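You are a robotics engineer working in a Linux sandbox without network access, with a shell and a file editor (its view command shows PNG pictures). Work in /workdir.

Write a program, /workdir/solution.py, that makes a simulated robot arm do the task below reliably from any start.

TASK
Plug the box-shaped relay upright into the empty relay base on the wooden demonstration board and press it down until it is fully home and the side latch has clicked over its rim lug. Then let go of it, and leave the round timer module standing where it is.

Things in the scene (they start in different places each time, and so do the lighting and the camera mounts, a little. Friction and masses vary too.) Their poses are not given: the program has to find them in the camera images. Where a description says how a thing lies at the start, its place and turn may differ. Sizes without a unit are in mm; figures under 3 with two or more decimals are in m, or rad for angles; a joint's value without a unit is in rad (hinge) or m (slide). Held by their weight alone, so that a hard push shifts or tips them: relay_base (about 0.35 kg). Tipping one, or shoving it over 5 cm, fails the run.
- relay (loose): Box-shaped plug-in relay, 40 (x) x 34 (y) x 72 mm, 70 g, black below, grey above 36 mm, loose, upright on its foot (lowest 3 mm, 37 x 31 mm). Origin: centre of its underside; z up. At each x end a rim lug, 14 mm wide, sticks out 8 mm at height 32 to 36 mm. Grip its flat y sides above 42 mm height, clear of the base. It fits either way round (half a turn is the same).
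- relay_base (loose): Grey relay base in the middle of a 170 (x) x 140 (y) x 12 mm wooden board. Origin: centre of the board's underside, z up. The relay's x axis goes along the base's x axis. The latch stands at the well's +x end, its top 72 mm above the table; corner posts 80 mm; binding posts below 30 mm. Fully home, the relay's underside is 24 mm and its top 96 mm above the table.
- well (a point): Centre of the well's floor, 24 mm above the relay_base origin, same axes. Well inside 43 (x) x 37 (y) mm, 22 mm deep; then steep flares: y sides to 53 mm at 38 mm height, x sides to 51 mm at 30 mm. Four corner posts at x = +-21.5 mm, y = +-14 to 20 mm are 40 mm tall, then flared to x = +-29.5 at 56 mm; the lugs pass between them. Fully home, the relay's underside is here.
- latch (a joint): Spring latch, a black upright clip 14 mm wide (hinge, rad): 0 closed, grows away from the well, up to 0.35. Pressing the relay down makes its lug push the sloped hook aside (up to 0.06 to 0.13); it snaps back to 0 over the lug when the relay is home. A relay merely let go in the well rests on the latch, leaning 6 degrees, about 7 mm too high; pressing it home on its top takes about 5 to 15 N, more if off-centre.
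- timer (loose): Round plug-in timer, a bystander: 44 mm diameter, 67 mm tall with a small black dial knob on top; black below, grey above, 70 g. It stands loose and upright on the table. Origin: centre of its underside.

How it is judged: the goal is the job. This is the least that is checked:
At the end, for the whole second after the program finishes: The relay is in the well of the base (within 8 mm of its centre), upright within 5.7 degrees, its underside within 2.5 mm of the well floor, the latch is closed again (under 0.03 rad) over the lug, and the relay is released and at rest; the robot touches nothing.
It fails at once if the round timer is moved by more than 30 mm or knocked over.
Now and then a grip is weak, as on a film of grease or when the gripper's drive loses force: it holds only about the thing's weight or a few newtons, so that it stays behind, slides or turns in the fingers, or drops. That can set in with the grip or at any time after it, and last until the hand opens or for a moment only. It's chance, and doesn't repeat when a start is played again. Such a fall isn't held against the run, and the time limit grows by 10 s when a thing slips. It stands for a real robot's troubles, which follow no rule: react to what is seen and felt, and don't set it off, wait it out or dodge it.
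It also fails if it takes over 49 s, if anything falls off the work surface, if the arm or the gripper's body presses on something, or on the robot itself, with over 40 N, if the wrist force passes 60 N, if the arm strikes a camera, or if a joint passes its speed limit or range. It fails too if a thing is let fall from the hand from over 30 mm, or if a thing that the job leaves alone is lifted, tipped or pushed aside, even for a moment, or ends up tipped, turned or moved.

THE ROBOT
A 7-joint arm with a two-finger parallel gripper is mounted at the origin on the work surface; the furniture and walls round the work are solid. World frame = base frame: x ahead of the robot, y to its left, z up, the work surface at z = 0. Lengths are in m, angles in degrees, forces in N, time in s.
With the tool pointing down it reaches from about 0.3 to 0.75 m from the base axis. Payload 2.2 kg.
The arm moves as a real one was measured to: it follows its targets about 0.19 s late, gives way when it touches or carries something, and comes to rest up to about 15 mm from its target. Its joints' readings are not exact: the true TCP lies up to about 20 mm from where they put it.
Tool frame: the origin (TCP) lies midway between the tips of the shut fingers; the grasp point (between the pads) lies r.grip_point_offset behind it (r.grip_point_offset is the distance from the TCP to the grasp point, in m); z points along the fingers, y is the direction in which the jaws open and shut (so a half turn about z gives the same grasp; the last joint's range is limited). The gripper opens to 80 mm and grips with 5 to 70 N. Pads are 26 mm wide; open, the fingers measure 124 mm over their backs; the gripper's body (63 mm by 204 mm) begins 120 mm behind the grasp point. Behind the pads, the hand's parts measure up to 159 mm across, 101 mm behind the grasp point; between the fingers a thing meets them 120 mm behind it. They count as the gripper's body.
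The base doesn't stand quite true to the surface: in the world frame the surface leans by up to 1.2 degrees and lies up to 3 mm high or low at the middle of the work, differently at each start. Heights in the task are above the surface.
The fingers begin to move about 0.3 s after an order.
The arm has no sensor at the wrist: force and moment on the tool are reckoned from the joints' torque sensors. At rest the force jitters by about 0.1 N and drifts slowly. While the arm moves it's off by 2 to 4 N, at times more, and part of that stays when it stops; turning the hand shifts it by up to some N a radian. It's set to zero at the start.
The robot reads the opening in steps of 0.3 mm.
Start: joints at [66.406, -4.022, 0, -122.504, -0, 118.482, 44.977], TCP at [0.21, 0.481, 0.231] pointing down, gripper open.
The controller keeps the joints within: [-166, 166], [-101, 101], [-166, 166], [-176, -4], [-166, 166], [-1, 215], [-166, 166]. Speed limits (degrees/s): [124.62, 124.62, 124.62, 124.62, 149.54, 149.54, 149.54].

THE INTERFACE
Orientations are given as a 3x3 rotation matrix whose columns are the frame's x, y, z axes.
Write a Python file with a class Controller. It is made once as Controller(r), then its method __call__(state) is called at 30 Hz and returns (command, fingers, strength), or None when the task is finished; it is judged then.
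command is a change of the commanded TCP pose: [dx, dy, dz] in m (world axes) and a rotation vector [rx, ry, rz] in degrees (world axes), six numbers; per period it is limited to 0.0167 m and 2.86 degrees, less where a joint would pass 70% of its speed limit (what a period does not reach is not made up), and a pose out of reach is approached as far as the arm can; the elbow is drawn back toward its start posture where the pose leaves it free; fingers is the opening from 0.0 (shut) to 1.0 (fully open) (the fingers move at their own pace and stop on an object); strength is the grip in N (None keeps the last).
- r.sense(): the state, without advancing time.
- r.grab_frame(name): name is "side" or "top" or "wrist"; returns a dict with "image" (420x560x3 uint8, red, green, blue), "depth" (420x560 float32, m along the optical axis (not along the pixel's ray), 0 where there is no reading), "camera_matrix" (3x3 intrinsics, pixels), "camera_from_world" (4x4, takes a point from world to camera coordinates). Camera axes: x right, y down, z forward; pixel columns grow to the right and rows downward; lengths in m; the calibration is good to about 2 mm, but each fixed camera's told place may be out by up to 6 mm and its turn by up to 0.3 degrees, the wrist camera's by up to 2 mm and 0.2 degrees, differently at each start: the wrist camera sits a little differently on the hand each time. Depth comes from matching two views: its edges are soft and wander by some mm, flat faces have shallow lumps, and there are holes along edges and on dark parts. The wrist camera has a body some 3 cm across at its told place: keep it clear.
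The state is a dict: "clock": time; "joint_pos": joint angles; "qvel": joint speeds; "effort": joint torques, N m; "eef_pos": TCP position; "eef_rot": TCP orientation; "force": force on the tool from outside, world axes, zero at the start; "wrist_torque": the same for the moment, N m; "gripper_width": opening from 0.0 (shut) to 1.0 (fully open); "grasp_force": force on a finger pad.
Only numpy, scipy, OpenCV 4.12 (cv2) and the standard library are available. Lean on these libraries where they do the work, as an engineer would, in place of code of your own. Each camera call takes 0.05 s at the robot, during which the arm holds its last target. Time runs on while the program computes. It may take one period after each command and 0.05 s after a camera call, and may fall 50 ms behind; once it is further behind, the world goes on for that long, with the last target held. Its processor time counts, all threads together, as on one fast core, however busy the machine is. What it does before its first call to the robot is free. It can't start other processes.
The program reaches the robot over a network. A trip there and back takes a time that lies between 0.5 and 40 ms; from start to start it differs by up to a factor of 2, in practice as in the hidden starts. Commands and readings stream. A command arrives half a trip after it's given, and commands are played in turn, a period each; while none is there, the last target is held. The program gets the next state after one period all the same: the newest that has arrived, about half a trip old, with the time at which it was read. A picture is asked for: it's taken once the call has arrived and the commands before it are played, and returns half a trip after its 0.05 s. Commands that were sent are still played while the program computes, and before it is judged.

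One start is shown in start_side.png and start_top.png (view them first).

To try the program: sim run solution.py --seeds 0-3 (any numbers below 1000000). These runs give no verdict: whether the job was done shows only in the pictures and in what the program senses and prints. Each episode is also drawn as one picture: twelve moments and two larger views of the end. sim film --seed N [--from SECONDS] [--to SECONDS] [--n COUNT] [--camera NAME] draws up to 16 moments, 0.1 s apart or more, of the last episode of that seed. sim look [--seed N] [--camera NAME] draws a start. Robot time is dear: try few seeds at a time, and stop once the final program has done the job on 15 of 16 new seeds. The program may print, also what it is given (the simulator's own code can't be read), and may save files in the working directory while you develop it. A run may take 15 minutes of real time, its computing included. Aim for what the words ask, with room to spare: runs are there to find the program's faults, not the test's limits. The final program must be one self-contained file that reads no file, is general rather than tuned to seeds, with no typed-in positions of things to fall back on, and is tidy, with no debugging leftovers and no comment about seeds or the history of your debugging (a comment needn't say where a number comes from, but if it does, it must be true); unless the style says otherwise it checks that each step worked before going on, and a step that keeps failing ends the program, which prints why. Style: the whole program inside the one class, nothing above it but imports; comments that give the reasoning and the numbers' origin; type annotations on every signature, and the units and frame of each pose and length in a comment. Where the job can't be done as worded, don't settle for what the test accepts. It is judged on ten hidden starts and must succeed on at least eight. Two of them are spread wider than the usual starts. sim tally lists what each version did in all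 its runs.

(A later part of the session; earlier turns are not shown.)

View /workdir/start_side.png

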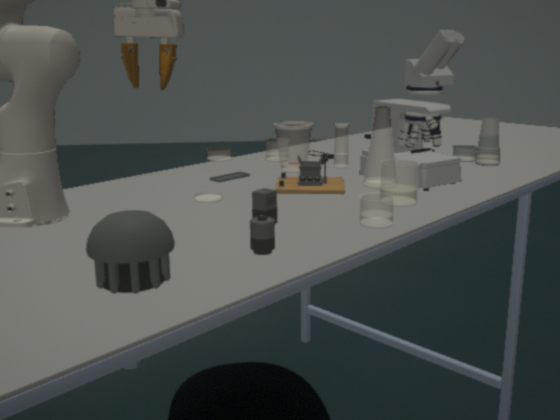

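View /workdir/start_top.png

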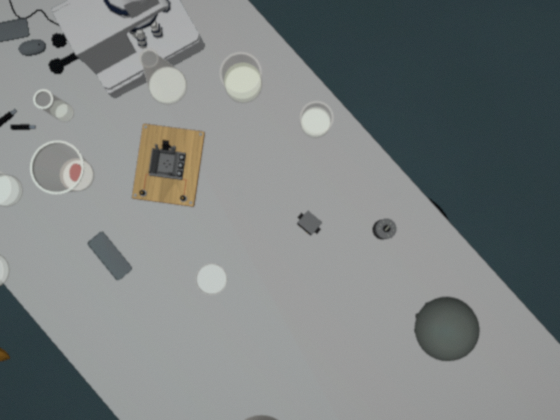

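```bash
cd /workdir; cat > solution.py <<'E'
from collections import deque
from collections.abc import Generator
from itertools import permutations, product
from types import SimpleNamespace
from typing import Any

import cv2
import numpy as np
from scipy import ndimage
from scipy.optimize import least_squares
from scipy.spatial.transform import Rotation


class Controller:
    """Plugs the relay into its base: look where the relay is, do the step that calls for, repeat.

    Units: lengths in m, forces in N, times in s, angles in rad unless a comment says degrees.
    A pose is a 4x4 matrix that takes a thing's own coordinates to the frame named with it.
    Frames: "relay", "base" and "tool" as the task defines them; "world" as the top camera
    tells it; "arm", the world as the joint readings tell it. The last two differ by up to
    20 mm. The wrist camera shares the joints' error, so all fine work is measured with it
    and done in the arm frame. A "height" is taken above the table plane seen in a picture.
    """

    class Setback(Exception):
        """A step did not work; the message says why."""

    # Sizes from the task text (m).
    RELAY_HALF = np.array([0.020, 0.017, 0.036])  # half sizes, relay frame
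    RELAY_MIDDLE = np.array([0.0, 0.0, 0.036])  # relay frame
    RELAY_TOP = np.array([0.0, 0.0, 0.072])  # relay frame
    # The relay as (centre, half sizes) of two boxes, relay frame: its body, and a bar for both lugs.
    RELAY_BOXES = ((RELAY_MIDDLE, RELAY_HALF),
                   (np.array([0.0, 0.0, 0.034]), np.array([0.028, 0.007, 0.002])))
    BOARD_HALF = np.array([0.085, 0.070])  # half sizes, base x and y
    BOARD_TOP = 0.012  # base z
    WELL_FLOOR = 0.024  # base z
    FULL_OPENING = 0.080  # between the pads

    # Choices.
    TIP_HEIGHT = 0.047  # m, relay z of the finger tips: 5 mm above the 42 mm the task allows
    CARRY_HEIGHT = 0.097  # m, height of the relay's underside: 17 mm over the corner posts
    LOOK_HEIGHT = 0.135  # m, height of the TCP: 30 mm over a relay resting on the latch
    GRIP = 50.0  # N: at a friction of only 0.2 two pads still pass on the pressing force
    PRESS = 20.0  # N: the task's 5 to 15 N, plus the 4 N by which the force may be off
    TOUCH = 8.0  # N: twice that error, so it means contact
    MAX_SETBACKS = 4  # failed steps in one run; the time limit leaves no room for more

    PERIOD = 1 / 30  # s
    POINT_DOWN = np.diag([1.0, -1.0, -1.0, 1.0])  # tool pose in an upright frame, x along its x

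    # The joint ranges are a Franka Panda's, and its published link table (modified DH: a in m,
    # d in m, alpha in degrees) reproduces the reported TCP pose.
    LINKS = ((0, 0.333, 0), (0, 0, -90), (0, 0.316, 90), (0.0825, 0, 90),
             (-0.0825, 0.384, -90), (0, 0, 90), (0.088, 0, 90))
    JOINT_LOW = np.radians([-166, -101, -166, -176, -166, -1, -166])
    JOINT_HIGH = np.radians([166, 101, 166, -4, 166, 215, 166])

    def __init__(self, r: Any) -> None:
        self.robot = r
        self.state = r.sense()
        self.target = self._tool()  # where the tool should be now, arm frame
        self.commanded = self._tool()  # the sum of all commands sent, arm frame
        self.recent = deque([self.target] * 11, maxlen=11)  # the targets of the last 11 periods
        self.trim = np.zeros(6)  # added to the target against friction and sag (m, rad; arm axes)
        self.yielding = False  # True while the tool may be held back along the vertical
        self.opening = self.FULL_OPENING  # m, ordered
        self.held: np.ndarray | None = None  # pose of the gripped relay, tool frame
        self.held_width = 0.0  # m, the opening measured on the gripped relay
        self.table = np.eye(4)  # a frame lying in the table top, z up; arm frame
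        self.base = np.eye(4)  # pose of the base, arm frame
        self.world = np.eye(4)  # pose of the world frame, arm frame
        self.last_seen = np.zeros(3)  # m, where the relay's middle was last; arm frame
        self.clutter: SimpleNamespace | None = None  # height map of the bystanders, world frame
        self.relief: SimpleNamespace | None = None  # height map of the empty base, base frame
        self.latch_shut: float | None = None  # m, base x of the shut latch's back
        self.start_joints = np.radians(self.state["joint_pos"])
        # Tool pose in the last joint's frame.
        self.mount = np.linalg.inv(self._joint_frames(self.start_joints)[-1]) @ self.target
        # Place of the wrist camera (m, tool frame).
        self.eye = np.linalg.inv(r.grab_frame("wrist")["camera_from_world"] @ self.target)[:3, 3]
        self.steps = self._job()

    def __call__(self, state: dict[str, Any]) -> tuple[np.ndarray, float, float] | None:
        """Advances the job by one period and steers the tool toward its target."""
        periods = round((state["clock"] - self.state["clock"]) / self.PERIOD)
        self.recent.extend([self.target] * max(1, periods))
        self.state = state
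        try:
            next(self.steps)
        except StopIteration:
            return None
        self._update_trim()
        step = self._difference(self._nudged(self.target, self.trim), self.commanded)
        # Keep inside the interface's 0.0167 m and 0.05 rad a period, so that nothing is cut off.
        step /= max(1.0, np.linalg.norm(step[:3]) / 0.016, np.linalg.norm(step[3:]) / 0.048)
        self.commanded = self._nudged(self.commanded, step)
        return np.r_[step[:3], np.degrees(step[3:])], self.opening / self.FULL_OPENING, self.GRIP

    # ------------------------------------------------------------------ the job

    def _job(self) -> Generator[None, None, None]:
        """The whole task. Like every step below, it yields once per period."""
        try:
            yield from self._survey()
        except self.Setback as why:
            print(f"Giving up: {why}.")
            return
        setbacks = presses = 0
        while setbacks < self.MAX_SETBACKS:
            try:
                relay, view = yield from self._find_relay()  # pose, arm frame
                if self._is_home(relay, view):
                    print("Done: the relay is home and the latch is shut.")
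                    return
                if not self._is_in_well(relay):
                    yield from self._transfer(relay)
                elif presses < 3:
                    presses += 1
                    yield from self._press_on_top(relay)
                else:
                    print("Giving up: three presses did not bring the relay home under the latch.")
                    return
            except self.Setback as why:
                setbacks += 1
                print(f"Setback at {self.state['clock']:.1f} s: {why}.")
                yield from self._free_hand()
        print(f"Giving up after these {setbacks} setbacks.")

    def _survey(self) -> Generator[None, None, None]:
        """Finds everything roughly from the top, then studies the empty base from close by."""
        view = self._view("top")
        board = self._board_pose(view, None)  # world frame
        relay = self._spot_relay(view)  # m, world frame
        on_board = self._local(board, view.points)  # m, base frame
        # The margins cover the soft depth edges round the board and round the lugs (28 mm out).
        others = (view.valid & (np.abs(on_board[..., :2]) > self.BOARD_HALF + 0.006).any(-1)
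                  & (np.linalg.norm(view.points[..., :2] - relay[:2], axis=-1) > 0.036))
        # This camera's depth scatters by about 3 mm, so lower than 15 mm counts as table.
        others &= view.height > 0.015
        self.clutter = self._height_map(view.points[others], view.height[others], 0.004, 1.0)

        self.base = board
        yield from self._look_at(board[:3, 3], self.LOOK_HEIGHT + 0.020)
        view = self._view("wrist")
        self.base = self._board_pose(view, None)
        points = self._local(self.base, view.points[view.smooth & view.ahead])  # m, base frame
        points = points[(np.abs(points[:, :2]) < self.BOARD_HALF).all(1)]
        # On the base's middle line only the latch rises over the 54 mm of the flares: it marks +x.
        latch = points[(np.abs(points[:, 1]) < 0.006) & (points[:, 2] > 0.060)]
        if len(latch) < 10:
            raise self.Setback("the base shows no latch")
        if np.median(latch[:, 0]) < 0:
            self.base = self.base @ self._pose(turn=(0, 0, np.pi))
            points[:, :2] *= -1
        self.relief = self._height_map(points, points[:, 2], 0.002, 0.1)
        self.latch_shut = self._latch_back(view)
        self.world = self._pose(self.base[:3, 3] - board[:3, 3])
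        self.last_seen = self._placed(self.world, relay)

    def _find_relay(self) -> Generator[None, None, tuple[np.ndarray, SimpleNamespace]]:
        """The relay's pose (arm frame) from straight above it, and the view that gave it."""
        # Close by first. Then from higher up, where a view spans about 0.3 m in x and 0.7 m in y:
        # (shift along arm x, TCP height), in m.
        for shift, height in ((0, self.LOOK_HEIGHT), (0, 0.26), (-0.15, 0.26), (0.12, 0.26)):
            spot = self.last_seen + (shift, 0, 0)  # m, arm frame
            for _ in range(3):
                yield from self._look_at(spot, height)
                view = self._view("wrist")
                mask = self._new_thing(view, spot)
                if mask is None:
                    break
                middle = view.points[mask].mean(0)  # m, arm frame
                if height == self.LOOK_HEIGHT and np.linalg.norm((middle - spot)[:2]) < 0.035:
                    relay = self._relay_pose(view, mask)
                    if relay is None:
                        break
                    self.last_seen = self._placed(relay, self.RELAY_MIDDLE)
                    if np.linalg.norm((middle - self.base[:3, 3])[:2]) < 0.05:
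                        self.base = self._board_pose(view, self.base)
                    return relay, view
                spot, height = middle, self.LOOK_HEIGHT
        raise self.Setback("the relay is nowhere to be seen")

    def _is_in_well(self, relay: np.ndarray) -> bool:
        """Whether the relay (pose, arm frame) needs nothing more than a press."""
        seat = np.linalg.inv(self.base) @ relay  # pose, base frame
        # Its foot is between the straight walls (22 mm deep) and its lugs point along the base's x.
        return bool(np.linalg.norm(seat[:2, 3]) < 0.008 and seat[2, 3] < self.WELL_FLOOR + 0.020
                    and min(seat[2, 2], abs(seat[0, 0])) > np.cos(np.radians(14)))

    def _is_home(self, relay: np.ndarray, view: SimpleNamespace) -> bool:
        """Whether the relay (pose, arm frame) stands on the well's floor with the latch shut."""
        if not self._is_in_well(relay):
            return False
        seat = np.linalg.inv(self.base) @ relay  # pose, base frame
        gap = self._placed(seat, self.RELAY_TOP)[2] - self.RELAY_TOP[2] - self.WELL_FLOOR  # m
        back = self._latch_back(view)  # m, base x
        # A lug under way holds the latch 0.06 rad open or more: about 3 mm at its top.
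        shut = back is None or self.latch_shut is None or back - self.latch_shut < 0.002
        return bool(gap < 0.0012 and seat[2, 2] > np.cos(np.radians(3)) and shut)

    def _transfer(self, relay: np.ndarray) -> Generator[None, None, None]:
        """Takes the relay (pose, arm frame) to the well or, if it has fallen over, stands it up."""
        grip, opening = self._plan_grip(relay)
        yield from self._pick(relay, grip, opening)
        if self._suits_well(grip):
            yield from self._insert()
        else:
            yield from self._stand_on_table()

    def _pick(self, relay: np.ndarray, grip: np.ndarray, opening: float) -> Generator[None, None, None]:
        """Grips and lifts. relay: pose, arm frame; grip: tool pose, relay frame; opening in m."""
        self.opening = opening
        near = relay @ grip @ self._pose((0, 0, -0.048))  # tool pose, arm frame: tips 20 mm clear
        if near[2, 2] > -np.cos(np.radians(20)):  # lean the hand before it gets low
            yield from self._move(self._at_height(near, self.LOOK_HEIGHT))
        yield from self._move(near)
        yield from self._settle(0.002)
        # The joints' error changes as the hand turns, so measure again in the final attitude.
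        view = self._view("wrist")
        mask = self._new_thing(view, self.last_seen)
        again = None if mask is None else self._relay_pose(view, mask)
        if again is not None:
            if again[:3, 0] @ relay[:3, 0] < 0:
                again = again @ self._pose(turn=(0, 0, np.pi))
            if np.linalg.norm(self._difference(again, relay)[3:]) > np.radians(20):
                raise self.Setback("two looks at the relay disagree")
            relay = again
        yield from self._move(relay @ grip @ self._pose((0, 0, -0.036)))
        yield from self._move(relay @ grip, speed=0.07, touch=self.TOUCH)
        yield from self._settle(0.001)

        self.opening = 0.0
        width = 2 * np.abs(grip[:3, 1]) @ self.RELAY_HALF  # m, expected between the pads
        # The fingers start 0.3 s late and were measured to shut at 0.1 m/s; then the force builds.
        yield from self._wait(0.3 + (opening - width) / 0.1 + 0.3)
        if abs(self._width() - width) > 0.003:
            raise self.Setback(f"the fingers shut to {1000 * self._width():.0f} mm, "
                               f"not to the relay's {1000 * width:.0f} mm")
        # The pads have squared the relay up, which leaves it the planned turn in the hand.
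        self.held, self.held_width = np.linalg.inv(grip), self._width()
        self._measure_hold(self._view("wrist"))
        # Check the grip while a fall would still be harmless.
        yield from self._move(self._pose((0, 0, 0.018)) @ self.target)
        yield from self._wait(0.2)
        if self._measure_hold(self._view("wrist")) > 0.004:
            raise self.Setback("the relay slid in the fingers as they lifted it")

    def _insert(self) -> Generator[None, None, None]:
        """Carries the held relay to the well, presses it in and lets go."""
        yield from self._carry(self._tool_over_well(self.CARRY_HEIGHT))
        for _ in range(3):
            yield from self._settle(0.002)
            # Board and relay come from one picture, so the camera's own offset drops out.
            view = self._view("wrist")
            self.base = self._board_pose(view, self.base)
            self._measure_hold(view)
            if not self._suits_well(np.linalg.inv(self.held)):
                raise self.Setback("the relay turned in the fingers")
            yield from self._move(self._tool_over_well(0.086))  # 6 mm over the posts
            yield from self._settle(0.0008)
            # Gently until the lug nears the latch, which it meets 7 to 16 mm from home.
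            if not (yield from self._lower(self._tool_over_well(self.WELL_FLOOR + 0.018), self.TOUCH)):
                break
            yield from self._unload()
            yield from self._move(self._tool_over_well(self.CARRY_HEIGHT))
        else:
            raise self.Setback("the relay keeps catching on the mouth of the well")
        # Should the pads slide, they stop 3 mm past home, with their tips still above the flares.
        yield from self._lower(self._tool_over_well(self.WELL_FLOOR - 0.003), self.PRESS)
        yield from self._unload()
        yield from self._let_go()

    def _press_on_top(self, relay: np.ndarray) -> Generator[None, None, None]:
        """Presses the relay (pose, arm frame), loose in the well, home with the shut fingers."""
        self.opening = 0.0
        top = self._local(self.base, self._placed(relay, self.RELAY_TOP))  # m, base frame
        axis = self._facing_out(self.base)  # pose, arm frame: the top ends up on this z axis
        yield from self._move(axis @ self._pose((0, 0, top[2] + 0.015)) @ self.POINT_DOWN)
        yield from self._wait(0.3)
        yield from self._settle(0.0015)
        lowest = self.WELL_FLOOR + self.RELAY_TOP[2] - 0.005  # m, base z of the TCP
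        touched = yield from self._lower(axis @ self._pose((0, 0, lowest)), self.PRESS + 5)
        yield from self._unload()
        yield from self._move(self._at_height(self.target, self.LOOK_HEIGHT))
        if not touched:
            raise self.Setback("the fingers met nothing where the relay's top should be")

    def _stand_on_table(self) -> Generator[None, None, None]:
        """Turns the held relay upright and stands it on a free spot, to be gripped afresh."""
        stand = self._plan_stand(self.held, self.target, np.radians(self.state["joint_pos"]))
        if stand is None:
            raise self.Setback("there is no room within reach to stand the relay up")
        yield from self._carry(self._pose((0, 0, self.CARRY_HEIGHT)) @ stand)
        foot = stand @ self.held  # relay pose, arm frame
        yield from self._move(self._pose((0, 0, 0.030)) @ stand)
        yield from self._settle(0.003)
        self._measure_hold(self._view("wrist"))
        foot = self._on_table(foot[:3, 3], foot[:3, 0])
        stand = foot @ np.linalg.inv(self.held)
        if stand[2, 2] > -np.cos(np.radians(75)):  # any flatter, the wrist would near the table
            raise self.Setback("the relay turned in the fingers")
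        yield from self._move(self._pose((0, 0, 0.012)) @ stand)
        yield from self._settle(0.002)
        yield from self._set_down()

    def _set_down(self) -> Generator[None, None, None]:
        """Lowers the held relay until it rests on whatever is below it, and lets go."""
        drop = self._clearance(self._placed(self.target @ self.held, self._relay_outline()))  # m
        lowest = self._pose((0, 0, -drop - 0.005)) @ self.target  # tool pose, arm frame
        if drop > 0.020:
            yield from self._move(self._pose((0, 0, 0.015)) @ lowest)
        yield from self._lower(lowest, 0.5 * self.TOUCH)
        yield from self._unload()
        yield from self._let_go()

    def _let_go(self) -> Generator[None, None, None]:
        """Opens 10 mm a side and backs out along the fingers."""
        self.held = None
        self.opening = min(max(self._width(), 2 * self.RELAY_HALF[1]) + 0.020, self.FULL_OPENING)
        for _ in range(45):  # 1.5 s: the fingers' whole travel takes 1.1 s
            if self._width() > self.opening - 0.004:
                break
            yield
        yield from self._move(self.target @ self._pose((0, 0, -0.055)), touch=np.inf)

    def _free_hand(self) -> Generator[None, None, None]:
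        """After a setback: puts down what is still held and gets clear."""
        try:
            yield from self._unload()
            if self.held is not None:
                yield from self._set_down()
                return
        except self.Setback as why:
            print(f"While putting the relay down: {why}.")
            self.held = None
            yield from self._unload()
        yield from self._let_go()

    # ------------------------------------------------------------------ planning

    def _suits_well(self, grip: np.ndarray) -> bool:
        """Whether a grip (tool pose, relay frame) is on the y sides and within 25 degrees of upright."""
        return bool(min(abs(grip[1, 1]), -grip[2, 2]) > np.cos(np.radians(25)))

    def _facing_out(self, pose: np.ndarray) -> np.ndarray:
        """The pose (arm frame) or its half turn: the one that keeps the last joint nearer mid-range."""
        return pose if pose[:2, 0] @ pose[:2, 3] > 0 else pose @ self._pose(turn=(0, 0, np.pi))

    def _tool_over_well(self, height: float) -> np.ndarray:
        """Tool pose (arm frame) that puts the held relay's underside at this base z (m) over the well."""
        return self._facing_out(self.base) @ self._pose((0, 0, height)) @ np.linalg.inv(self.held)

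    def _plan_grip(self, relay: np.ndarray) -> tuple[np.ndarray, float]:
        """For a relay pose (arm frame): the tool pose (relay frame) and opening (m) to grip it with.

        A grip fit for the well comes first. A lying relay is gripped with the hand leaning toward
        its top, so that the quarter turn which stands it up leaves the hand leaning the other way.
        """
        options = []
        for quarter, lean, spare in product(range(4), range(-90, 91, 15), (0.024, 0.010)):
            # A leaning pad's corner reaches lower, so move up by its half width (13 mm) in proportion.
            tips = self.TIP_HEIGHT + 0.008 * abs(np.sin(np.radians(lean)))  # m, relay z
            grip = (self._pose((0, 0, tips), (0, 0, quarter * np.pi / 2))
                    @ self._pose(turn=(0, np.radians(lean), 0)) @ self.POINT_DOWN)
            tool = relay @ grip  # pose, arm frame
            tilt = np.degrees(np.arccos(np.clip(-tool[2, 2], -1, 1)))
            if tilt > 62 or abs(lean) > 75:
                continue
            turn = np.degrees(np.linalg.norm(self._difference(tool, self.target)[3:]))
            # The cost is in degrees of leaning; a second pick or a tight opening count as much leaning.
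            cost = (max(tilt, abs(lean)) + 0.2 * abs(lean) + 0.1 * turn
                    + 100 * (not self._suits_well(grip)) + 12 * (spare < 0.02))
            options.append((cost, len(options), grip, 2 * np.abs(grip[:3, 1]) @ self.RELAY_HALF + spare))
        for _, _, grip, opening in sorted(options):
            tool = relay @ grip
            if not self._hand_fits(tool, opening):
                continue
            route = [self.target, self._at_height(tool, self.LOOK_HEIGHT), tool]
            joints = self._follow(np.radians(self.state["joint_pos"]), route)
            if joints is not None and (self._suits_well(grip)
                                       or self._plan_stand(np.linalg.inv(grip), tool, joints) is not None):
                return grip, opening
        raise self.Setback("the hand cannot get at the relay without touching something")

    def _plan_stand(self, held: np.ndarray, tool: np.ndarray, joints: np.ndarray) -> np.ndarray | None:
        """Tool pose (arm frame) that stands the relay on the table, or None if there is none.

        held: relay pose, tool frame; tool (pose, arm frame) and joints (rad): where the arm sets out.
        """
        here = self._placed(tool @ held, self.RELAY_MIDDLE)  # m, arm frame
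        around = np.array(list(product(np.linspace(-0.05, 0.05, 6), repeat=2)))  # m: room for fingers
        options = []
        for shift in product((0.0, -0.06, 0.06, -0.12, 0.12, -0.18, 0.18), repeat=2):  # m, arm x and y
            spot = self._on_table(here + (*shift, 0), np.eye(3)[0])  # pose, arm frame
            patch = self._placed(spot, np.c_[around, np.zeros(len(around))])
            if self._obstacle_height(patch).max() > 0 or not self._over_table(patch).all():
                continue
            for yaw in np.radians(range(0, 360, 30)):
                stand = spot @ self._pose(turn=(0, 0, yaw)) @ np.linalg.inv(held)
                change = self._difference(stand, tool)
                # Roughly the seconds that the move takes.
                cost = np.linalg.norm(change[:3]) / 0.2 + np.linalg.norm(change[3:]) / 0.8
                options.append((cost, len(options), stand))
        lift = self._pose((0, 0, self.CARRY_HEIGHT))
        clear = (stand for _, _, stand in sorted(options) if self._hand_fits(stand, 0.060))
        for stand, _ in zip(clear, range(40)):  # the robot's clock runs while this computes
            if self._follow(joints, [tool, lift @ tool, lift @ stand, stand]) is not None:
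                return stand
        return None

    def _hand_fits(self, tool: np.ndarray, opening: float) -> bool:
        """Whether the hand, opened this far (m), can slide in to this pose (arm frame) untouched."""
        # Points on the hand (m, tool frame). In the wrist camera's depth the fingers are about
        # 4 mm thick at the tips and gain half their length; the other sizes are the task's.
        fingers = [(x, side * (opening / 2 + back * min(0.004 - 0.5 * z, 0.040)), z)
                   for x, side, back, z in product((-0.013, 0, 0.013), (-1, 1), (0, 1),
                                                   np.linspace(0, -0.12, 9))]
        body = product((-0.045, 0, 0.045), np.linspace(-0.115, 0.115, 11), (-0.13, -0.17, -0.21))
        camera = self.eye + np.array(list(product((-0.025, 0.025), repeat=3)))
        hand = np.vstack([fingers, list(body), camera])
        swept = np.vstack([hand - (0, 0, back) for back in (0, 0.025, 0.050)])
        return self._clearance(self._placed(tool, swept)) > 0.003

    def _follow(self, joints: np.ndarray, route: list[np.ndarray]) -> np.ndarray | None:
        """Joints (rad) after passing these tool poses (arm frame); None if the arm cannot do it."""
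        for start, goal in zip(route, route[1:]):
            change = self._difference(goal, start)
            count = 2 + int(np.linalg.norm(change[:3]) / 0.04 + np.linalg.norm(change[3:]) / 0.2)
            for share in np.r_[np.arange(1, count + 1) / count, 1, 1]:
                frames = self._joint_frames(joints)
                tool = frames[-1] @ self.mount
                error = self._difference(self._nudged(start, share * change), tool)
                axes = frames[:, :3, 2]
                jacobian = np.c_[np.cross(axes, tool[:3, 3] - frames[:, :3, 3]), axes].T
                pull = 0.15 * (self.start_joints - joints)  # the controller's pull on the elbow
                joints = joints + pull + np.linalg.lstsq(jacobian, error - jacobian @ pull, rcond=0.02)[0]
                if np.minimum(joints - self.JOINT_LOW, self.JOINT_HIGH - joints).min() < np.radians(6):
                    return None
            # The wrist, taken as two 0.16 m cubes, must clear the clutter and the robot's own column.
            wrist = frames[5:, :3, 3]  # m, arm frame
            cubes = wrist[:, None] + np.array(list(product((-0.08, -0.04, 0, 0.04, 0.08), repeat=3)))
            if (np.linalg.norm(error[:3]) > 0.005 or self._clearance(cubes) < 0
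                    or np.linalg.norm(wrist[:, :2], axis=1).min() < 0.22):
                return None
        return joints

    def _joint_frames(self, joints: np.ndarray) -> np.ndarray:
        """Poses (arm frame) of the seven joints at these angles (rad); each turns about its z."""
        frames = [np.eye(4)]
        for (a, d, alpha), angle in zip(self.LINKS, joints):
            c, s, ca, sa = np.cos(angle), np.sin(angle), float(alpha == 0), alpha / 90
            frames.append(frames[-1] @ np.array([[c, -s, 0, a], [s * ca, c * ca, -sa, -sa * d],
                                                 [s * sa, c * sa, ca, ca * d], [0, 0, 0, 1]]))
        return np.array(frames[1:])

    @staticmethod
    def _height_map(points: np.ndarray, heights: np.ndarray, cell: float, reach: float) -> SimpleNamespace:
        """Greatest heights over x and y within +-reach of the points' frame, widened by two cells (m)."""
        inside = (np.abs(points[:, :2]) < reach).all(1)
        grid = np.zeros((round(2 * reach / cell) + 1,) * 2)
        index = np.rint((points[inside, :2] + reach) / cell).astype(int)
        np.maximum.at(grid, tuple(index.T), heights[inside])
        disc = cv2.getStructuringElement(cv2.MORPH_ELLIPSE, (5, 5))
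        return SimpleNamespace(grid=cv2.dilate(grid, disc), cell=cell, reach=reach)

    def _obstacle_height(self, points: np.ndarray) -> np.ndarray:
        """Height (m) of the base or bystander below each point (m, arm frame); 0 over bare table."""
        return np.maximum(self._read_map(self.clutter, self._local(self.world, points)),
                          self._read_map(self.relief, self._local(self.base, points)))

    @staticmethod
    def _read_map(chart: SimpleNamespace, points: np.ndarray) -> np.ndarray:
        """A height map's values (m) at points (m, the map's frame)."""
        index = np.moveaxis((points[..., :2] + chart.reach) / chart.cell, -1, 0)
        return ndimage.map_coordinates(chart.grid, index, order=0)

    def _over_table(self, points: np.ndarray) -> np.ndarray:
        """Whether the top camera saw the work surface below each point (m, arm frame)."""
        return self._read_map(self.surface, self._local(self.world, points)) > 0

    def _clearance(self, points: np.ndarray) -> float:
        """The least vertical gap (m) between points (m, arm frame) and what is below them."""
        return float((self._local(self.table, points)[..., 2] - self._obstacle_height(points)).min())

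    def _relay_outline(self) -> np.ndarray:
        """The corners, edge middles and face middles of the relay's body (m, relay frame)."""
        return self.RELAY_MIDDLE + self.RELAY_HALF * np.array(list(product((-1, 0, 1), repeat=3)))

    # ------------------------------------------------------------------ motion

    def _update_trim(self) -> None:
        """Integrates away the several mm by which friction and load keep the arm off its target."""
        # With the network, the readings trail the targets by about 0.22 s, smeared over 0.1 to 0.35 s.
        tool = self._tool()
        error = np.mean([self._difference(self.recent[i], tool) for i in (1, 4, 7)], axis=0)
        travel = self._difference(self.recent[-1], self.recent[0])
        if np.linalg.norm(travel[:3]) > 0.030 or np.linalg.norm(travel[3:]) > 0.06:
            return  # at speed, an error in that delay would swamp the rest
        if self.yielding:
            error[:3] -= self.table[:3, 2] * (error[:3] @ self.table[:3, 2])
        # A gain of 3/s leaves about 50 degrees of phase margin at that delay.
        limit = np.repeat((0.030, 0.20), 3)  # m, rad: twice the arm's stated error; no wind-up beyond
        self.trim = np.clip(self.trim + 3.0 * self.PERIOD * error, -limit, limit)

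    def _tick(self) -> Generator[None, None, None]:
        """Lets one period pass and notices a lost relay."""
        yield
        if self.held is not None:
            if self._width() < self.held_width - 0.008:
                self.held = None
                raise self.Setback("the relay slipped out of the fingers")
            if self._width() > self.held_width - 0.001:
                self.last_seen = self._placed(self._tool() @ self.held, self.RELAY_MIDDLE)

    def _wait(self, seconds: float) -> Generator[None, None, None]:
        """Holds the target."""
        for _ in range(round(seconds / self.PERIOD)):
            yield from self._tick()

    def _settle(self, tolerance: float) -> Generator[None, None, None]:
        """Waits until the TCP has kept within this distance (m) of its target for three periods."""
        calm = 0
        for _ in range(36):  # after 1.2 s it is only hunting on its friction
            yield from self._tick()
            error = np.linalg.norm(self._difference(self.target, self._tool())[:3])  # m
            calm = calm + 1 if error < tolerance else 0
            if calm == 3:
                return
        if error > tolerance + 0.005:
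            raise self.Setback(f"the arm stays {1000 * error:.0f} mm from its target")

    def _move(self, goal: np.ndarray, speed: float = 0.35, touch: float = 25.0,
              bow: np.ndarray | None = None) -> Generator[None, None, None]:
        """Eases the target to a tool pose (arm frame), at most at this speed (m/s).

        Stops if the force changes by more than touch (N). bow: the path's offset midway (m, arm axes).
        """
        start, force = self.target, self.state["force"]
        change = self._difference(goal, start)
        bulge = np.zeros(6) if bow is None else np.r_[bow, 0, 0, 0]
        length = np.hypot(np.linalg.norm(change[:3]), 2 * np.linalg.norm(bulge))  # m
        # The cubic ease peaks at 1.5 length/T in speed and 6 length/T^2 in acceleration. 1.1 rad/s
        # keeps the joints under the controller's speed cap; 1 m/s^2 adds a tenth to the relay's weight.
        seconds = max(1.5 * length / speed, np.sqrt(6 * length / 1.0), 1.5 * np.linalg.norm(change[3:]) / 1.1)
        count = int(seconds / self.PERIOD) + 1
        for phase in np.arange(1, count + 1) / count:
            share = phase * phase * (3 - 2 * phase)
            self.target = self._nudged(start, share * change + 4 * share * (1 - share) * bulge)
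            yield from self._tick()
            if np.linalg.norm(self.state["force"] - force) > touch:
                raise self.Setback("the hand ran into something")

    def _look_at(self, spot: np.ndarray, height: float) -> Generator[None, None, None]:
        """Brings the wrist camera straight above a spot (m, arm frame), the TCP at this height (m)."""
        self.opening = self.FULL_OPENING
        over_base = np.linalg.norm((spot - self.base[:3, 3])[:2]) < 0.05
        heading = self._facing_out(self.base)[:3, 0] if over_base else spot
        goal = self._on_table(spot, heading) @ self.POINT_DOWN @ self._pose((*-self.eye[:2], -height))
        radius = np.linalg.norm(goal[:2, 3])  # m from the robot's axis
        goal[:2, 3] *= np.clip(radius, 0.32, 0.73 - 0.5 * (height - self.LOOK_HEIGHT)) / radius  # reach
        if self._local(self.table, self.target[:3, 3])[2] < self.LOOK_HEIGHT - 0.015:
            yield from self._move(self._at_height(self.target, self.LOOK_HEIGHT))
        yield from self._move(goal)
        yield from self._settle(0.004)

    def _carry(self, goal: np.ndarray) -> Generator[None, None, None]:
        """Lifts the held relay and takes it to a tool pose (arm frame), round bystanders, not over them."""
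        lowest = self._local(self.table, self._placed(self.target @ self.held, self._relay_outline()))
        yield from self._move(self._pose((0, 0, self.CARRY_HEIGHT - lowest[:, 2].min())) @ self.target)
        start, line = self.target[:3, 3], (goal - self.target)[:3, 3]  # m, arm frame
        side = np.cross(line, (0, 0, 1)) / max(np.linalg.norm(line), 0.2)  # short trips bow less
        share = np.linspace(0, 1, 15)[:, None]
        nearby = np.array(list(product(np.linspace(-0.07, 0.07, 9), np.linspace(-0.07, 0.07, 9), [0])))
        bows, risks = np.linspace(-0.14, 0.14, 15), []  # m
        for bow in bows:
            strip = (start + share * line + 4 * share * (1 - share) * bow * side)[:, None] + nearby
            bad = (self._read_map(self.clutter, self._local(self.world, strip)) > 0) | ~self._over_table(strip)
            risks.append(bad.mean() + 0.1 * abs(bow))
        yield from self._move(goal, speed=0.28, bow=bows[np.argmin(risks)] * side)

    def _lower(self, lowest: np.ndarray, force: float) -> Generator[None, None, bool]:
        """Sinks square to the table. True on meeting this force (N), False on reaching the
        level of the pose lowest (arm frame). _unload ends it."""
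        up = self.table[:3, 2]
        if not self.yielding:
            self.yielding, self.free_force = True, self.state["force"]
        # The arm was measured to give about 1.5 mm per N, so 30 mm/s builds up 20 N/s.
        while (self.state["eef_pos"] - lowest[:3, 3]) @ up > 0:
            if (self.state["force"] - self.free_force) @ up > force:
                return True
            if np.linalg.norm(self.state["force"]) > 40 or (lowest - self.target)[:3, 3] @ up > 0.060:
                raise self.Setback("the hand is stuck on its way down")
            self.target = self._pose(-0.030 * self.PERIOD * up) @ self.target
            yield from self._tick()
        return False

    def _unload(self) -> Generator[None, None, None]:
        """Takes the target back up to the tool, which would otherwise spring down on letting go."""
        up = self.table[:3, 2]
        lead = max(0.0, (self.state["eef_pos"] - self.target[:3, 3]) @ up)  # m
        for _ in range(5):
            self.target = self._pose(lead / 5 * up) @ self.target
            yield from self._tick()
        yield from self._wait(0.3)
        self.yielding = False

    def _tool(self) -> np.ndarray:
        """The measured tool pose, arm frame."""
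        tool = np.eye(4)
        tool[:3, :3], tool[:3, 3] = self.state["eef_rot"], self.state["eef_pos"]
        return tool

    def _width(self) -> float:
        """The measured opening (m)."""
        return self.state["gripper_width"] * self.FULL_OPENING

    # ------------------------------------------------------------------ vision

    def _view(self, camera: str) -> SimpleNamespace:
        """Takes a picture and refits the table. Per pixel: points (m), rays (m per m of depth) and
        heights (m), in the world frame for the top camera and the arm frame for the wrist's."""
        frame = self.robot.grab_frame(camera)
        depth, matrix = frame["depth"], frame["camera_matrix"]
        pose = np.linalg.inv(frame["camera_from_world"])
        rows, columns = np.indices(depth.shape, dtype=np.float32)
        rays = cv2.transform(cv2.merge([columns, rows, np.ones_like(rows)]),
                             pose[:3, :3] @ np.linalg.inv(matrix))
        points = rays * depth[..., None] + pose[:3, 3].astype(np.float32)
        valid = depth > 0
        hsv = cv2.cvtColor(frame["image"], cv2.COLOR_RGB2HSV)
        # The wood was seen at hues of 14 to 19 and saturations over 80; the fingers are orange too.
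        orange = cv2.inRange(hsv, (5, 55, 35), (32, 255, 255)) > 0

        sample = points[::5, ::5][(valid & ~orange)[::5, ::5]].astype(float)
        design, plane = np.c_[sample[:, :2], np.ones(len(sample))], np.zeros(3)
        for band in (0.045, 0.015, 0.008, 0.005, 0.003):  # m: from the frames' error down to the noise
            flat = np.abs(sample[:, 2] - design @ plane) < band
            if flat.sum() < 200:
                raise self.Setback(f"the {camera} camera does not see the table")
            plane = np.linalg.lstsq(design[flat], sample[flat, 2], rcond=None)[0]
        self.table = self._pose((0, 0, plane[2]), (plane[1], -plane[0], 0))

        # Soft edges hang in the air. They show as a depth slope of over 2.5 (68 degrees).
        square = np.ones((3, 3), np.uint8)
        spread = cv2.dilate(depth, square) - cv2.erode(np.where(valid, depth, np.float32(9)), square)
        tool = self._tool()
        return SimpleNamespace(
            points=points, rays=rays, eye=pose[:3, 3], depth=depth, valid=valid, orange=orange,
            grey=hsv[..., 2], smooth=valid & (spread < 2 * 2.5 * depth / matrix[0, 0]), tool=tool,
            height=cv2.transform(points, np.linalg.inv(self.table)[2:3]),
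            ahead=cv2.transform(points, np.linalg.inv(tool)[2:3]) > 0.006)  # beyond the finger tips

    def _spot_relay(self, view: SimpleNamespace) -> np.ndarray:
        """The middle of the standing relay's top (m, world frame), from the top camera."""
        labels, _ = ndimage.label(ndimage.binary_closing(view.valid & (view.height > 0.040)))
        found = []
        for label, window in enumerate(ndimage.find_objects(labels), 1):
            blob = (labels[window] == label) & view.valid[window]
            if blob.sum() < 100:  # the relay covers about 300 pixels
                continue
            points, heights = view.points[window][blob], view.height[window][blob]
            top = np.percentile(heights, 70)  # m
            face = points[heights > top - 0.012]
            short, long = sorted(cv2.minAreaRect(face[:, :2].copy())[1])  # m
            inner = view.grey[window][blob][np.linalg.norm((points - face.mean(0))[:, :2], axis=1) < 0.011]
            if len(inner) < 30 or abs(top - self.RELAY_TOP[2]) > 0.012 or short < 0.022 or long > 0.055:
                continue
            # The timer's top was seen 10 mm lower, and its knob half as bright; the relay's is plain.
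            plainness = np.percentile(inner, 5) / max(np.percentile(inner, 80), 1)
            if plainness > 0.75:
                found.append((abs(top - self.RELAY_TOP[2]) / 0.010 - 2 * plainness, label, face.mean(0)))
        if not found:
            raise self.Setback("the top camera shows no relay")
        return min(found)[2].astype(float)

    def _board_pose(self, view: SimpleNamespace, guess: np.ndarray | None) -> np.ndarray:
        """The base's pose from the board's outline, sharper in colour than in depth.

        Both it and the guess are in the view's frame. Without a guess, +x may be either end.
        """
        level = view.valid & (np.abs(view.height - self.BOARD_TOP) < 0.008)
        labels, count = ndimage.label(cv2.dilate((view.orange & level).astype(np.uint8), np.ones((5, 5))))
        if count == 0:
            raise self.Setback("the board is not in view")
        wood = view.orange & level & (labels == 1 + np.argmax(np.bincount(labels.ravel())[1:]))
        height = float(np.median(view.height[wood]))  # m
        if guess is None:
            middle, sides, degrees = cv2.minAreaRect(view.points[wood][:, :2].copy())
            yaw = np.radians(degrees + 90 * (sides[0] < sides[1]))
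            guess = self._pose((*middle, 0), (0, 0, yaw))
        top = self._on_table(guess[:3, 3], guess[:3, 0]) @ self._pose((0, 0, height))  # pose

        # Pixels on both sides of the colour edge, except where something taller cuts the wood off.
        edge = cv2.morphologyEx(view.orange.astype(np.uint8), cv2.MORPH_GRADIENT, np.ones((3, 3))) > 0
        tall = cv2.dilate((view.valid & (view.height > 0.022)).astype(np.uint8), np.ones((9, 9))) > 0
        rays, eye = view.rays[edge & ~tall] @ top[:3, :3], self._local(top, view.eye)
        outline = eye - rays * eye[2] / rays[:, 2:]  # m, in the plane and frame of top

        def misfit(change: np.ndarray, points: np.ndarray) -> np.ndarray:
            """Distances (m) to the rim of a board moved by x, y (m) and yaw (rad) in top's frame."""
            local = self._local(self._pose((*change[:2], 0), (0, 0, change[2])), points)
            return (np.abs(local[:, :2]) - self.BOARD_HALF).max(1)

        change = np.zeros(3)
        for band in (0.020, 0.003):  # m: first room for a shifted board, then only its true rim
            rim = outline[np.abs(misfit(change, outline)) < band][::2]
            if len(rim) < 100:
                raise self.Setback("the board's outline does not match its size")
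            change = least_squares(misfit, change, args=(rim,), loss="cauchy", f_scale=band / 3,
                                   x_scale=(0.001, 0.001, 0.01), max_nfev=20, gtol=None).x
        return top @ self._pose((*change[:2], -self.BOARD_TOP), (0, 0, change[2]))

    def _latch_back(self, view: SimpleNamespace) -> float | None:
        """How far out the latch's top reaches (m, base x); None if it gives no depth."""
        near = view.smooth & (np.abs(view.height - 0.068) < 0.010)
        points = self._local(self.base, view.points[near])  # m, base frame
        latch = points[(np.abs(points[:, 1]) < 0.006) & (np.abs(points[:, 0] - 0.045) < 0.022)]
        return float(np.percentile(latch[:, 0], 98)) if len(latch) > 20 else None

    def _new_thing(self, view: SimpleNamespace, spot: np.ndarray) -> np.ndarray | None:
        """Pixels of the unmapped thing nearest a spot (m, arm frame); only the relay is unmapped."""
        new = view.smooth & view.ahead & ~view.orange & (view.height > 0.018)
        new[new] = view.height[new] > self._obstacle_height(view.points[new]) + 0.006
        labels, _ = ndimage.label(new)
        pixel = np.linalg.norm(view.rays[0, 1] - view.rays[0, 0])  # m per m of depth
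        found = []
        for label, window in enumerate(ndimage.find_objects(labels), 1):
            blob = labels[window] == label
            area = ((pixel * view.depth[window][blob]) ** 2).sum()  # m^2
            # The relay's faces measure 1360 to 2880 mm^2; on the posts its top is 152 mm high.
            if 500e-6 < area < 5000e-6 and view.height[window][blob].max() < 0.160:
                middle = view.points[window][blob].mean(0)
                found.append((np.linalg.norm((middle - spot)[:2]), label, middle))
        if not found:
            return None
        # Take in the lugs and other faces too: the relay's half diagonal is 45 mm.
        new[new] = np.linalg.norm(view.points[new] - min(found)[2], axis=1) < 0.052
        return new

    def _relay_pose(self, view: SimpleNamespace, mask: np.ndarray) -> np.ndarray | None:
        """The pose (arm frame) of a relay lying any way up at these pixels; None if it is no relay."""
        points = view.points[mask].astype(float)  # m, arm frame
        # Its largest flat face, by random sample consensus, and that face's edges give the box's axes.
        sample = points[::len(points) // 500 + 1]
        a, b, c = sample[np.random.default_rng(0).integers(len(sample), size=(3, 100))]
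        normals = np.cross(b - a, c - a)
        flat = (np.abs(sample @ normals.T - (a * normals).sum(1)) < 0.001 * np.linalg.norm(normals, axis=1))
        inliers = sample[flat[:, np.argmax(flat.sum(0))]]
        face = self._pose(inliers.mean(0))  # pose, arm frame; z toward the camera
        along, _, normal = np.linalg.svd(inliers - face[:3, 3], full_matrices=False)[2]
        normal = normal * np.sign(normal @ (view.eye - face[:3, 3]))
        face[:3, :3] = np.c_[along, np.cross(normal, along), normal]
        local = self._local(face, points)
        middle, _, degrees = cv2.minAreaRect(local[np.abs(local[:, 2]) < 0.0015, :2].astype(np.float32))
        face = face @ self._pose((*middle, 0), (0, 0, np.radians(degrees)))

        # Try each way of naming those axes, and keep the one whose depth picture matches best.
        fits = []
        for x, z in permutations(np.eye(3), 2):
            box = np.eye(4)  # pose of the relay's middle, face frame
            box[:3, :3] = np.c_[x, np.cross(z, x), z]
            box[2, 3] = -np.abs(box[2, :3]) @ self.RELAY_HALF
            pose = self._refine(face @ box @ self._pose(-self.RELAY_MIDDLE), sample, np.eye(6))
            fits.append((self._mismatch(view, mask, pose), len(fits), pose))
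        mismatch, _, pose = min(fits)
        if mismatch > 0.3:
            return None
        # Its shape hardly tells top from foot, but the foot's half is black.
        along = self._local(pose, points)[:, 2] - self.RELAY_MIDDLE[2]  # m, relay z
        upper, lower = view.grey[mask][along > 0.008], view.grey[mask][along < -0.008]
        both_seen = min(len(upper), len(lower)) > 0.1 * len(points)
        if np.median(upper) < np.median(lower) if both_seen else pose[2, 2] < 0:
            pose = self._refine(pose @ self._pose(self.RELAY_TOP, (np.pi, 0, 0)), sample, np.eye(6))
        return pose

    def _measure_hold(self, view: SimpleNamespace) -> float:
        """Updates the relay's pose in the hand; returns how far its foot has moved there (m)."""
        points = self._local(view.tool, view.points[view.smooth & ~view.orange & (view.depth < 0.27)])
        # Within the relay's width, and within 25 mm of where it was (m, tool frame).
        points = points[np.abs(points[:, 1]) < self.held_width / 2 + 0.004]
        arm = self._placed(view.tool, points)
        points = points[(self._local(self.table, arm)[:, 2] > self._obstacle_height(arm) + 0.006)
                        & (self._relay_distance(self._local(self.held, points)) < 0.025)]
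        if len(points) < 200:
            raise self.Setback("the relay is not to be seen between the fingers")
        # Between flat pads it can shift, and turn about tool y only.
        before = self.held
        self.held = self._refine(before, points[::len(points) // 800 + 1], np.eye(6)[[0, 1, 2, 4]])
        return float(np.linalg.norm((self.held - before)[:3, 3]))

    def _refine(self, pose: np.ndarray, points: np.ndarray, freedoms: np.ndarray) -> np.ndarray:
        """Fits a relay pose to points (m, same frame); it moves along the rows of freedoms only."""
        middle = pose @ self._pose(self.RELAY_MIDDLE)
        basis = freedoms * np.repeat((0.001, 0.03), 3)  # m, rad: either moves a corner about 1 mm

        def misfit(amounts: np.ndarray) -> np.ndarray:
            """Distances to the surface in mm, and a weak pull that holds what the points leave free."""
            local = self._local(self._nudged(middle, amounts @ basis), points) + self.RELAY_MIDDLE
            return np.r_[1000 * self._relay_distance(local), 0.05 * amounts]

        amounts = np.zeros(len(basis))
        for loss in ("soft_l1", "cauchy"):  # the first draws it in from afar, the second sheds strays
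            amounts = least_squares(misfit, amounts, loss=loss, max_nfev=15, ftol=1e-3).x
        return self._nudged(middle, amounts @ basis) @ self._pose(-self.RELAY_MIDDLE)

    def _relay_distance(self, points: np.ndarray) -> np.ndarray:
        """Signed distances (m) of points (m, relay frame) from the relay's surface."""
        beyond = np.array([np.abs(points - centre) - half for centre, half in self.RELAY_BOXES])
        return (np.linalg.norm(np.maximum(beyond, 0), axis=2) + np.minimum(beyond.max(2), 0)).min(0)

    def _mismatch(self, view: SimpleNamespace, mask: np.ndarray, pose: np.ndarray) -> float:
        """Pixels that speak against a relay at this pose (arm frame), as a share of the mask's:
        those of the mask off its surface, and those where the camera sees right through it."""
        stray = np.abs(self._relay_distance(self._local(pose, view.points[mask][::4]))) > 0.0015
        column, row, width, height = cv2.boundingRect(mask.astype(np.uint8))
        window = np.s_[max(row - 50, 0):row + height + 50:2, max(column - 50, 0):column + width + 50:2]
        rays, eye = view.rays[window] @ pose[:3, :3] + 1e-12, self._local(pose, view.eye)
        through = np.zeros(rays.shape[:2], bool)
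        for centre, half in self.RELAY_BOXES:
            entry = ((centre - np.sign(rays) * half - eye) / rays).max(2)  # m of depth
            leave = ((centre + np.sign(rays) * half - eye) / rays).min(2)
            through |= (entry < leave) & view.smooth[window] & (view.depth[window] > entry + 0.005)
        return float((stray.sum() + through.sum()) / len(stray))

    # ------------------------------------------------------------------ poses

    def _on_table(self, point: np.ndarray, heading: np.ndarray) -> np.ndarray:
        """The upright pose on the table below a point (m), x along the heading; all arm frame."""
        x, y, _ = self._local(self.table, point)
        along = heading @ self.table[:3, :3]
        return self.table @ self._pose((x, y, 0), (0, 0, np.arctan2(along[1], along[0])))

    def _at_height(self, pose: np.ndarray, height: float) -> np.ndarray:
        """A pose (arm frame) moved up or down to this height (m)."""
        return self._pose((0, 0, height - self._local(self.table, pose[:3, 3])[2])) @ pose

    @staticmethod
    def _pose(shift: Any = (0, 0, 0), turn: Any = (0, 0, 0)) -> np.ndarray:
        """The pose with this origin (m) and rotation vector (rad), in the frame they are given in."""
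        pose = np.eye(4)
        pose[:3, :3], pose[:3, 3] = cv2.Rodrigues(np.array(turn, float))[0], shift
        return pose

    @classmethod
    def _nudged(cls, pose: np.ndarray, change: np.ndarray) -> np.ndarray:
        """A pose shifted (m) and turned about its own origin (rad), along its parent frame's axes."""
        result = cls._pose(pose[:3, 3] + change[:3], change[3:])
        result[:3, :3] = result[:3, :3] @ pose[:3, :3]
        return result

    @staticmethod
    def _difference(goal: np.ndarray, start: np.ndarray) -> np.ndarray:
        """The change (m, rad; parent frame's axes) with which _nudged takes start to goal."""
        turn = Rotation.from_matrix(goal[:3, :3] @ start[:3, :3].T).as_rotvec()
        return np.concatenate([goal[:3, 3] - start[:3, 3], turn])

    @staticmethod
    def _placed(pose: np.ndarray, points: np.ndarray) -> np.ndarray:
        """Points (m) taken from a pose's own frame to its parent frame."""
        return points @ pose[:3, :3].T + pose[:3, 3]

    @staticmethod
    def _local(pose: np.ndarray, points: np.ndarray) -> np.ndarray:
        """Points (m) taken from a pose's parent frame to its own frame."""
        return (points - pose[:3, 3]) @ pose[:3, :3]
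E
python3 - <<'E'
s=open('/workdir/solution.py').read()
s=s.replace('''        self.relief: SimpleNamespace | None''','''        self.surface: SimpleNamespace | None = None  # map, 1 over the table and 0 off it; world frame
        self.relief: SimpleNamespace | None''')
s=s.replace('''0.004, 1.0)

''','''0.004, 1.0)
        surface = view.points[view.valid & (view.height > -0.015)]
        self.surface = self._height_map(surface, np.ones(len(surface)), 0.008, 1.0)

''')
s=s.replace('''        self.opening = self.FULL_OPENING  # m, ordered''','''        self.free_force = np.zeros(3)  # N, arm axes: the reading before that contact
        self.opening = self.FULL_OPENING  # m, ordered''')
open('/workdir/solution.py','w').write(s)
E
cat > harness.py <<'E'

import pickle, time
_B=Controller
np.set_printoptions(precision=1,suppress=True,linewidth=170)
def _f(T): return f"{T[:3,3]*1000} {Rotation.from_matrix(T[:3,:3]).as_euler('xyz',degrees=True)}"
class Controller(_B):
    def __init__(s,r):
        s.log=[];s.fr=[];s.dropped=False;s.drop_at=None;super().__init__(r)
    def P(s,*a): print(f"{s.state['clock']:.2f}",*a)
    def __call__(s,st):
        try: out=super().__call__(st)
        except Exception:
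            import traceback;print(traceback.format_exc());out=None
        s.log.append(dict(st,target=s.target,trim=s.trim.copy(),held=s.held is not None))
        if st['clock']>(48 if not s.dropped else 48) and DROP: out=None
        if out is None:
            pickle.dump((s.log,s.fr,{k:getattr(s,k) for k in ('clutter','relief','surface','world','latch_shut','eye','mount','start_joints')}),open(f'/workdir/d/run_{s.key}.pkl','wb'))
            s.P('END key',s.key);return None
        if s.drop_at is not None and s.drop_at<st['clock']<s.drop_at+.3: out=(out[0],.55,out[2])
        return out
    def _view(s,c):
        r=s.robot;f=r.grab_frame(c)
        if c=='top' and not s.fr: s.key=int(abs(f['camera_from_world'][0,3])*1e6)
        s.fr.append(dict(f,st=s.state,base=s.base,held=s.held,held_width=s.held_width,last_seen=s.last_seen,target=s.target,cam=c))
        s.robot=SimpleNamespace(grab_frame=lambda n:f)
        try: return super()._view(c)
        finally: s.robot=r
    def _board_pose(s,v,g):
        b=super()._board_pose(v,g)
        if VERB: s.P(len(s.fr)-1,'board',_f(b))
        elif g is not None: s.P('board moved',_f(np.linalg.inv(g)@b))
        return b
    def _mismatch(s,*a):
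        m=super()._mismatch(*a);s.mm.append(round(m,2));return m
    def _relay_pose(s,v,m):
        s.mm=[];b=super()._relay_pose(v,m);s.P(len(s.fr)-1,'relay',None if b is None else _f(b),sorted(s.mm)[:3],'hint',s.last_seen*1000);return b
    def _measure_hold(s,v):
        d=super()._measure_hold(v)
        if VERB or d>.002: s.P(len(s.fr)-1,'hold',_f(s.held),round(d*1000,1),round(s._width()*1000,1),round(s.state['grasp_force'],1))
        return d
    def _is_home(s,r,v):
        if s._is_in_well(r):
            seat=np.linalg.inv(s.base)@r;s.P('SEAT',_f(seat),'top',s._placed(seat,s.RELAY_TOP)*1000,'latch',np.array([s._latch_back(v) or 0,s.latch_shut or 0])*1000)
        return super()._is_home(r,v)
    def _lower(s,l,f):
        if DROP=='well' and not s.dropped and f==s.PRESS: s.dropped=True;return False
        t=yield from super()._lower(l,f)
        s.P('lower',t,'left',(s.state['eef_pos']-l[:3,3])*1000,'F',s.state['force']-s.free_force);return t
    def _plan_grip(s,r):
        t=time.process_time();g,o=super()._plan_grip(r);s.P('grip',_f(g),round(o,3),'cpu',round(time.process_time()-t,2));return g,o
    def _carry(s,g):
        if DROP=='carry' and not s.dropped:
            s.dropped=True;s.drop_at=s.state['clock']+np.random.default_rng(s.key).uniform(.1,2.2)
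        yield from super()._carry(g)
E
cat > mk.sh <<'E'
(cat solution.py; echo "DROP=${1:-None}; VERB=${2:-0}"; cat harness.py) > dev.py
E
sh mk.sh None 1; sim run dev.py --seeds 0-1
```

```text
seed 0: ran (23.16 s, 0.07 s of it while the program computed)
  peaks (forces smoothed over 0.04 s; joint_speed as a share of its limit): {'wrist_N': 24.87, 'joint_speed': 0.3}
  printed:
    0.07 0 board [583.1  -8.9   5.5] [ -0.6  -0.2 165.9]
    3.09 1 board [590.4 -13.   14.4] [ -0.8   1.5 166.6]
    4.66 2 relay [ 576.8 -262.4   12.5] [  1.2  -1.1 -53.9] [0.03, 0.21, 0.89] hint [ 579.5 -254.9   80.2]
    4.66 grip [ 0.  0. 47.] [180.   0.   0.] 0.058 cpu 0.01
    6.68 3 relay [ 577.4 -262.2   11.9] [  1.   -1.4 -55.8] [0.01, 0.24, 0.84] hint [ 575.8 -262.3   48.5]
    9.92 4 hold [-1.2  1.1 45.7] [180.   -0.1   0. ] 2.1 31.5 49.9
    10.54 5 hold [-1.   1.4 43.5] [180.    0.3   0. ] 2.2 31.5 49.9
    13.28 6 board [589.5 -16.3  13.6] [  0.3  -1.7 -13.8]
    13.28 6 hold [-0.9  1.6 46.3] [180.    0.3   0. ] 2.8 31.5 49.9
    16.57 lower False left [ 1.  -0.4 -0.1] F [ 1.1  1.1 -0.4]
    18.40 lower True left [ 0.3 -0.1  1.6] F [-7.  -1.7 20. ]
    21.67 7 relay [592.8 -11.8  39. ] [ -0.7   1.5 167.4] [0.05, 0.13, 0.62] hint [589.  -16.4  72.7]
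    21.67 7 board [591.5 -14.4  15. ] [  0.6  -1.6 -13.5]
    21.67 SEAT [ 1.3  3.  24. ] [  -0.1   -0.1 -179.1] top [ 1.4  2.9 96. ] latch [42.6 42. ]
    Done: the relay is home and the latch is shut.
    21.67 END key 31697
seed 1: ran (33.18 s, 0.06 s of it while the program computed)
  peaks (forces smoothed over 0.04 s; joint_speed as a share of its limit): {'wrist_N': 1.99, 'joint_speed': 0.7}
  printed:
    0.07 0 board [529.7 231.3  -0.1] [ 0.4  1.  12.7]
    2.35 1 board [545.1 227.9  11. ] [ 0.2 -0.8 13.1]
    5.20 2 relay [ 402.7 -340.1   12.1] [-1.1  0.2 60.7] [0.03, 0.24, 0.95] hint [ 410.3 -324.5   81.3]
    5.20 grip [ 0.  0. 47.] [180.   0. 180.] 0.058 cpu 0.01
    7.42 3 relay [ 402.7 -342.1   11.7] [   0.5   -1.6 -117.4] [0.02, 0.26, 0.9] hint [ 402.2 -339.6   48.1]
    10.64 4 hold [-0.8 -0.7 48. ] [180.    0.4 180. ] 1.5 31.5 49.8
    11.26 5 hold [-0.8 -0.6 46.2] [180.    0.2 180. ] 1.8 31.5 49.8
    Setback at 16.8 s: the arm stays 170 mm from its target.
    18.08 lower False left [ -23.  -173.8    3.8] F [-0.2  0.7  0. ]
    Setback at 25.1 s: the arm stays 170 mm from its target.
    Setback at 27.9 s: the arm stays 170 mm from its target.
    Setback at 30.8 s: the arm stays 171 mm from its target.
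    Giving up after these 4 setbacks.
    31.85 END key 38317
seed 0 drawn, picture: /workdir/pics/film_15_0.png
seed 1 drawn, picture: /workdir/pics/film_15_1.png
2 run
```

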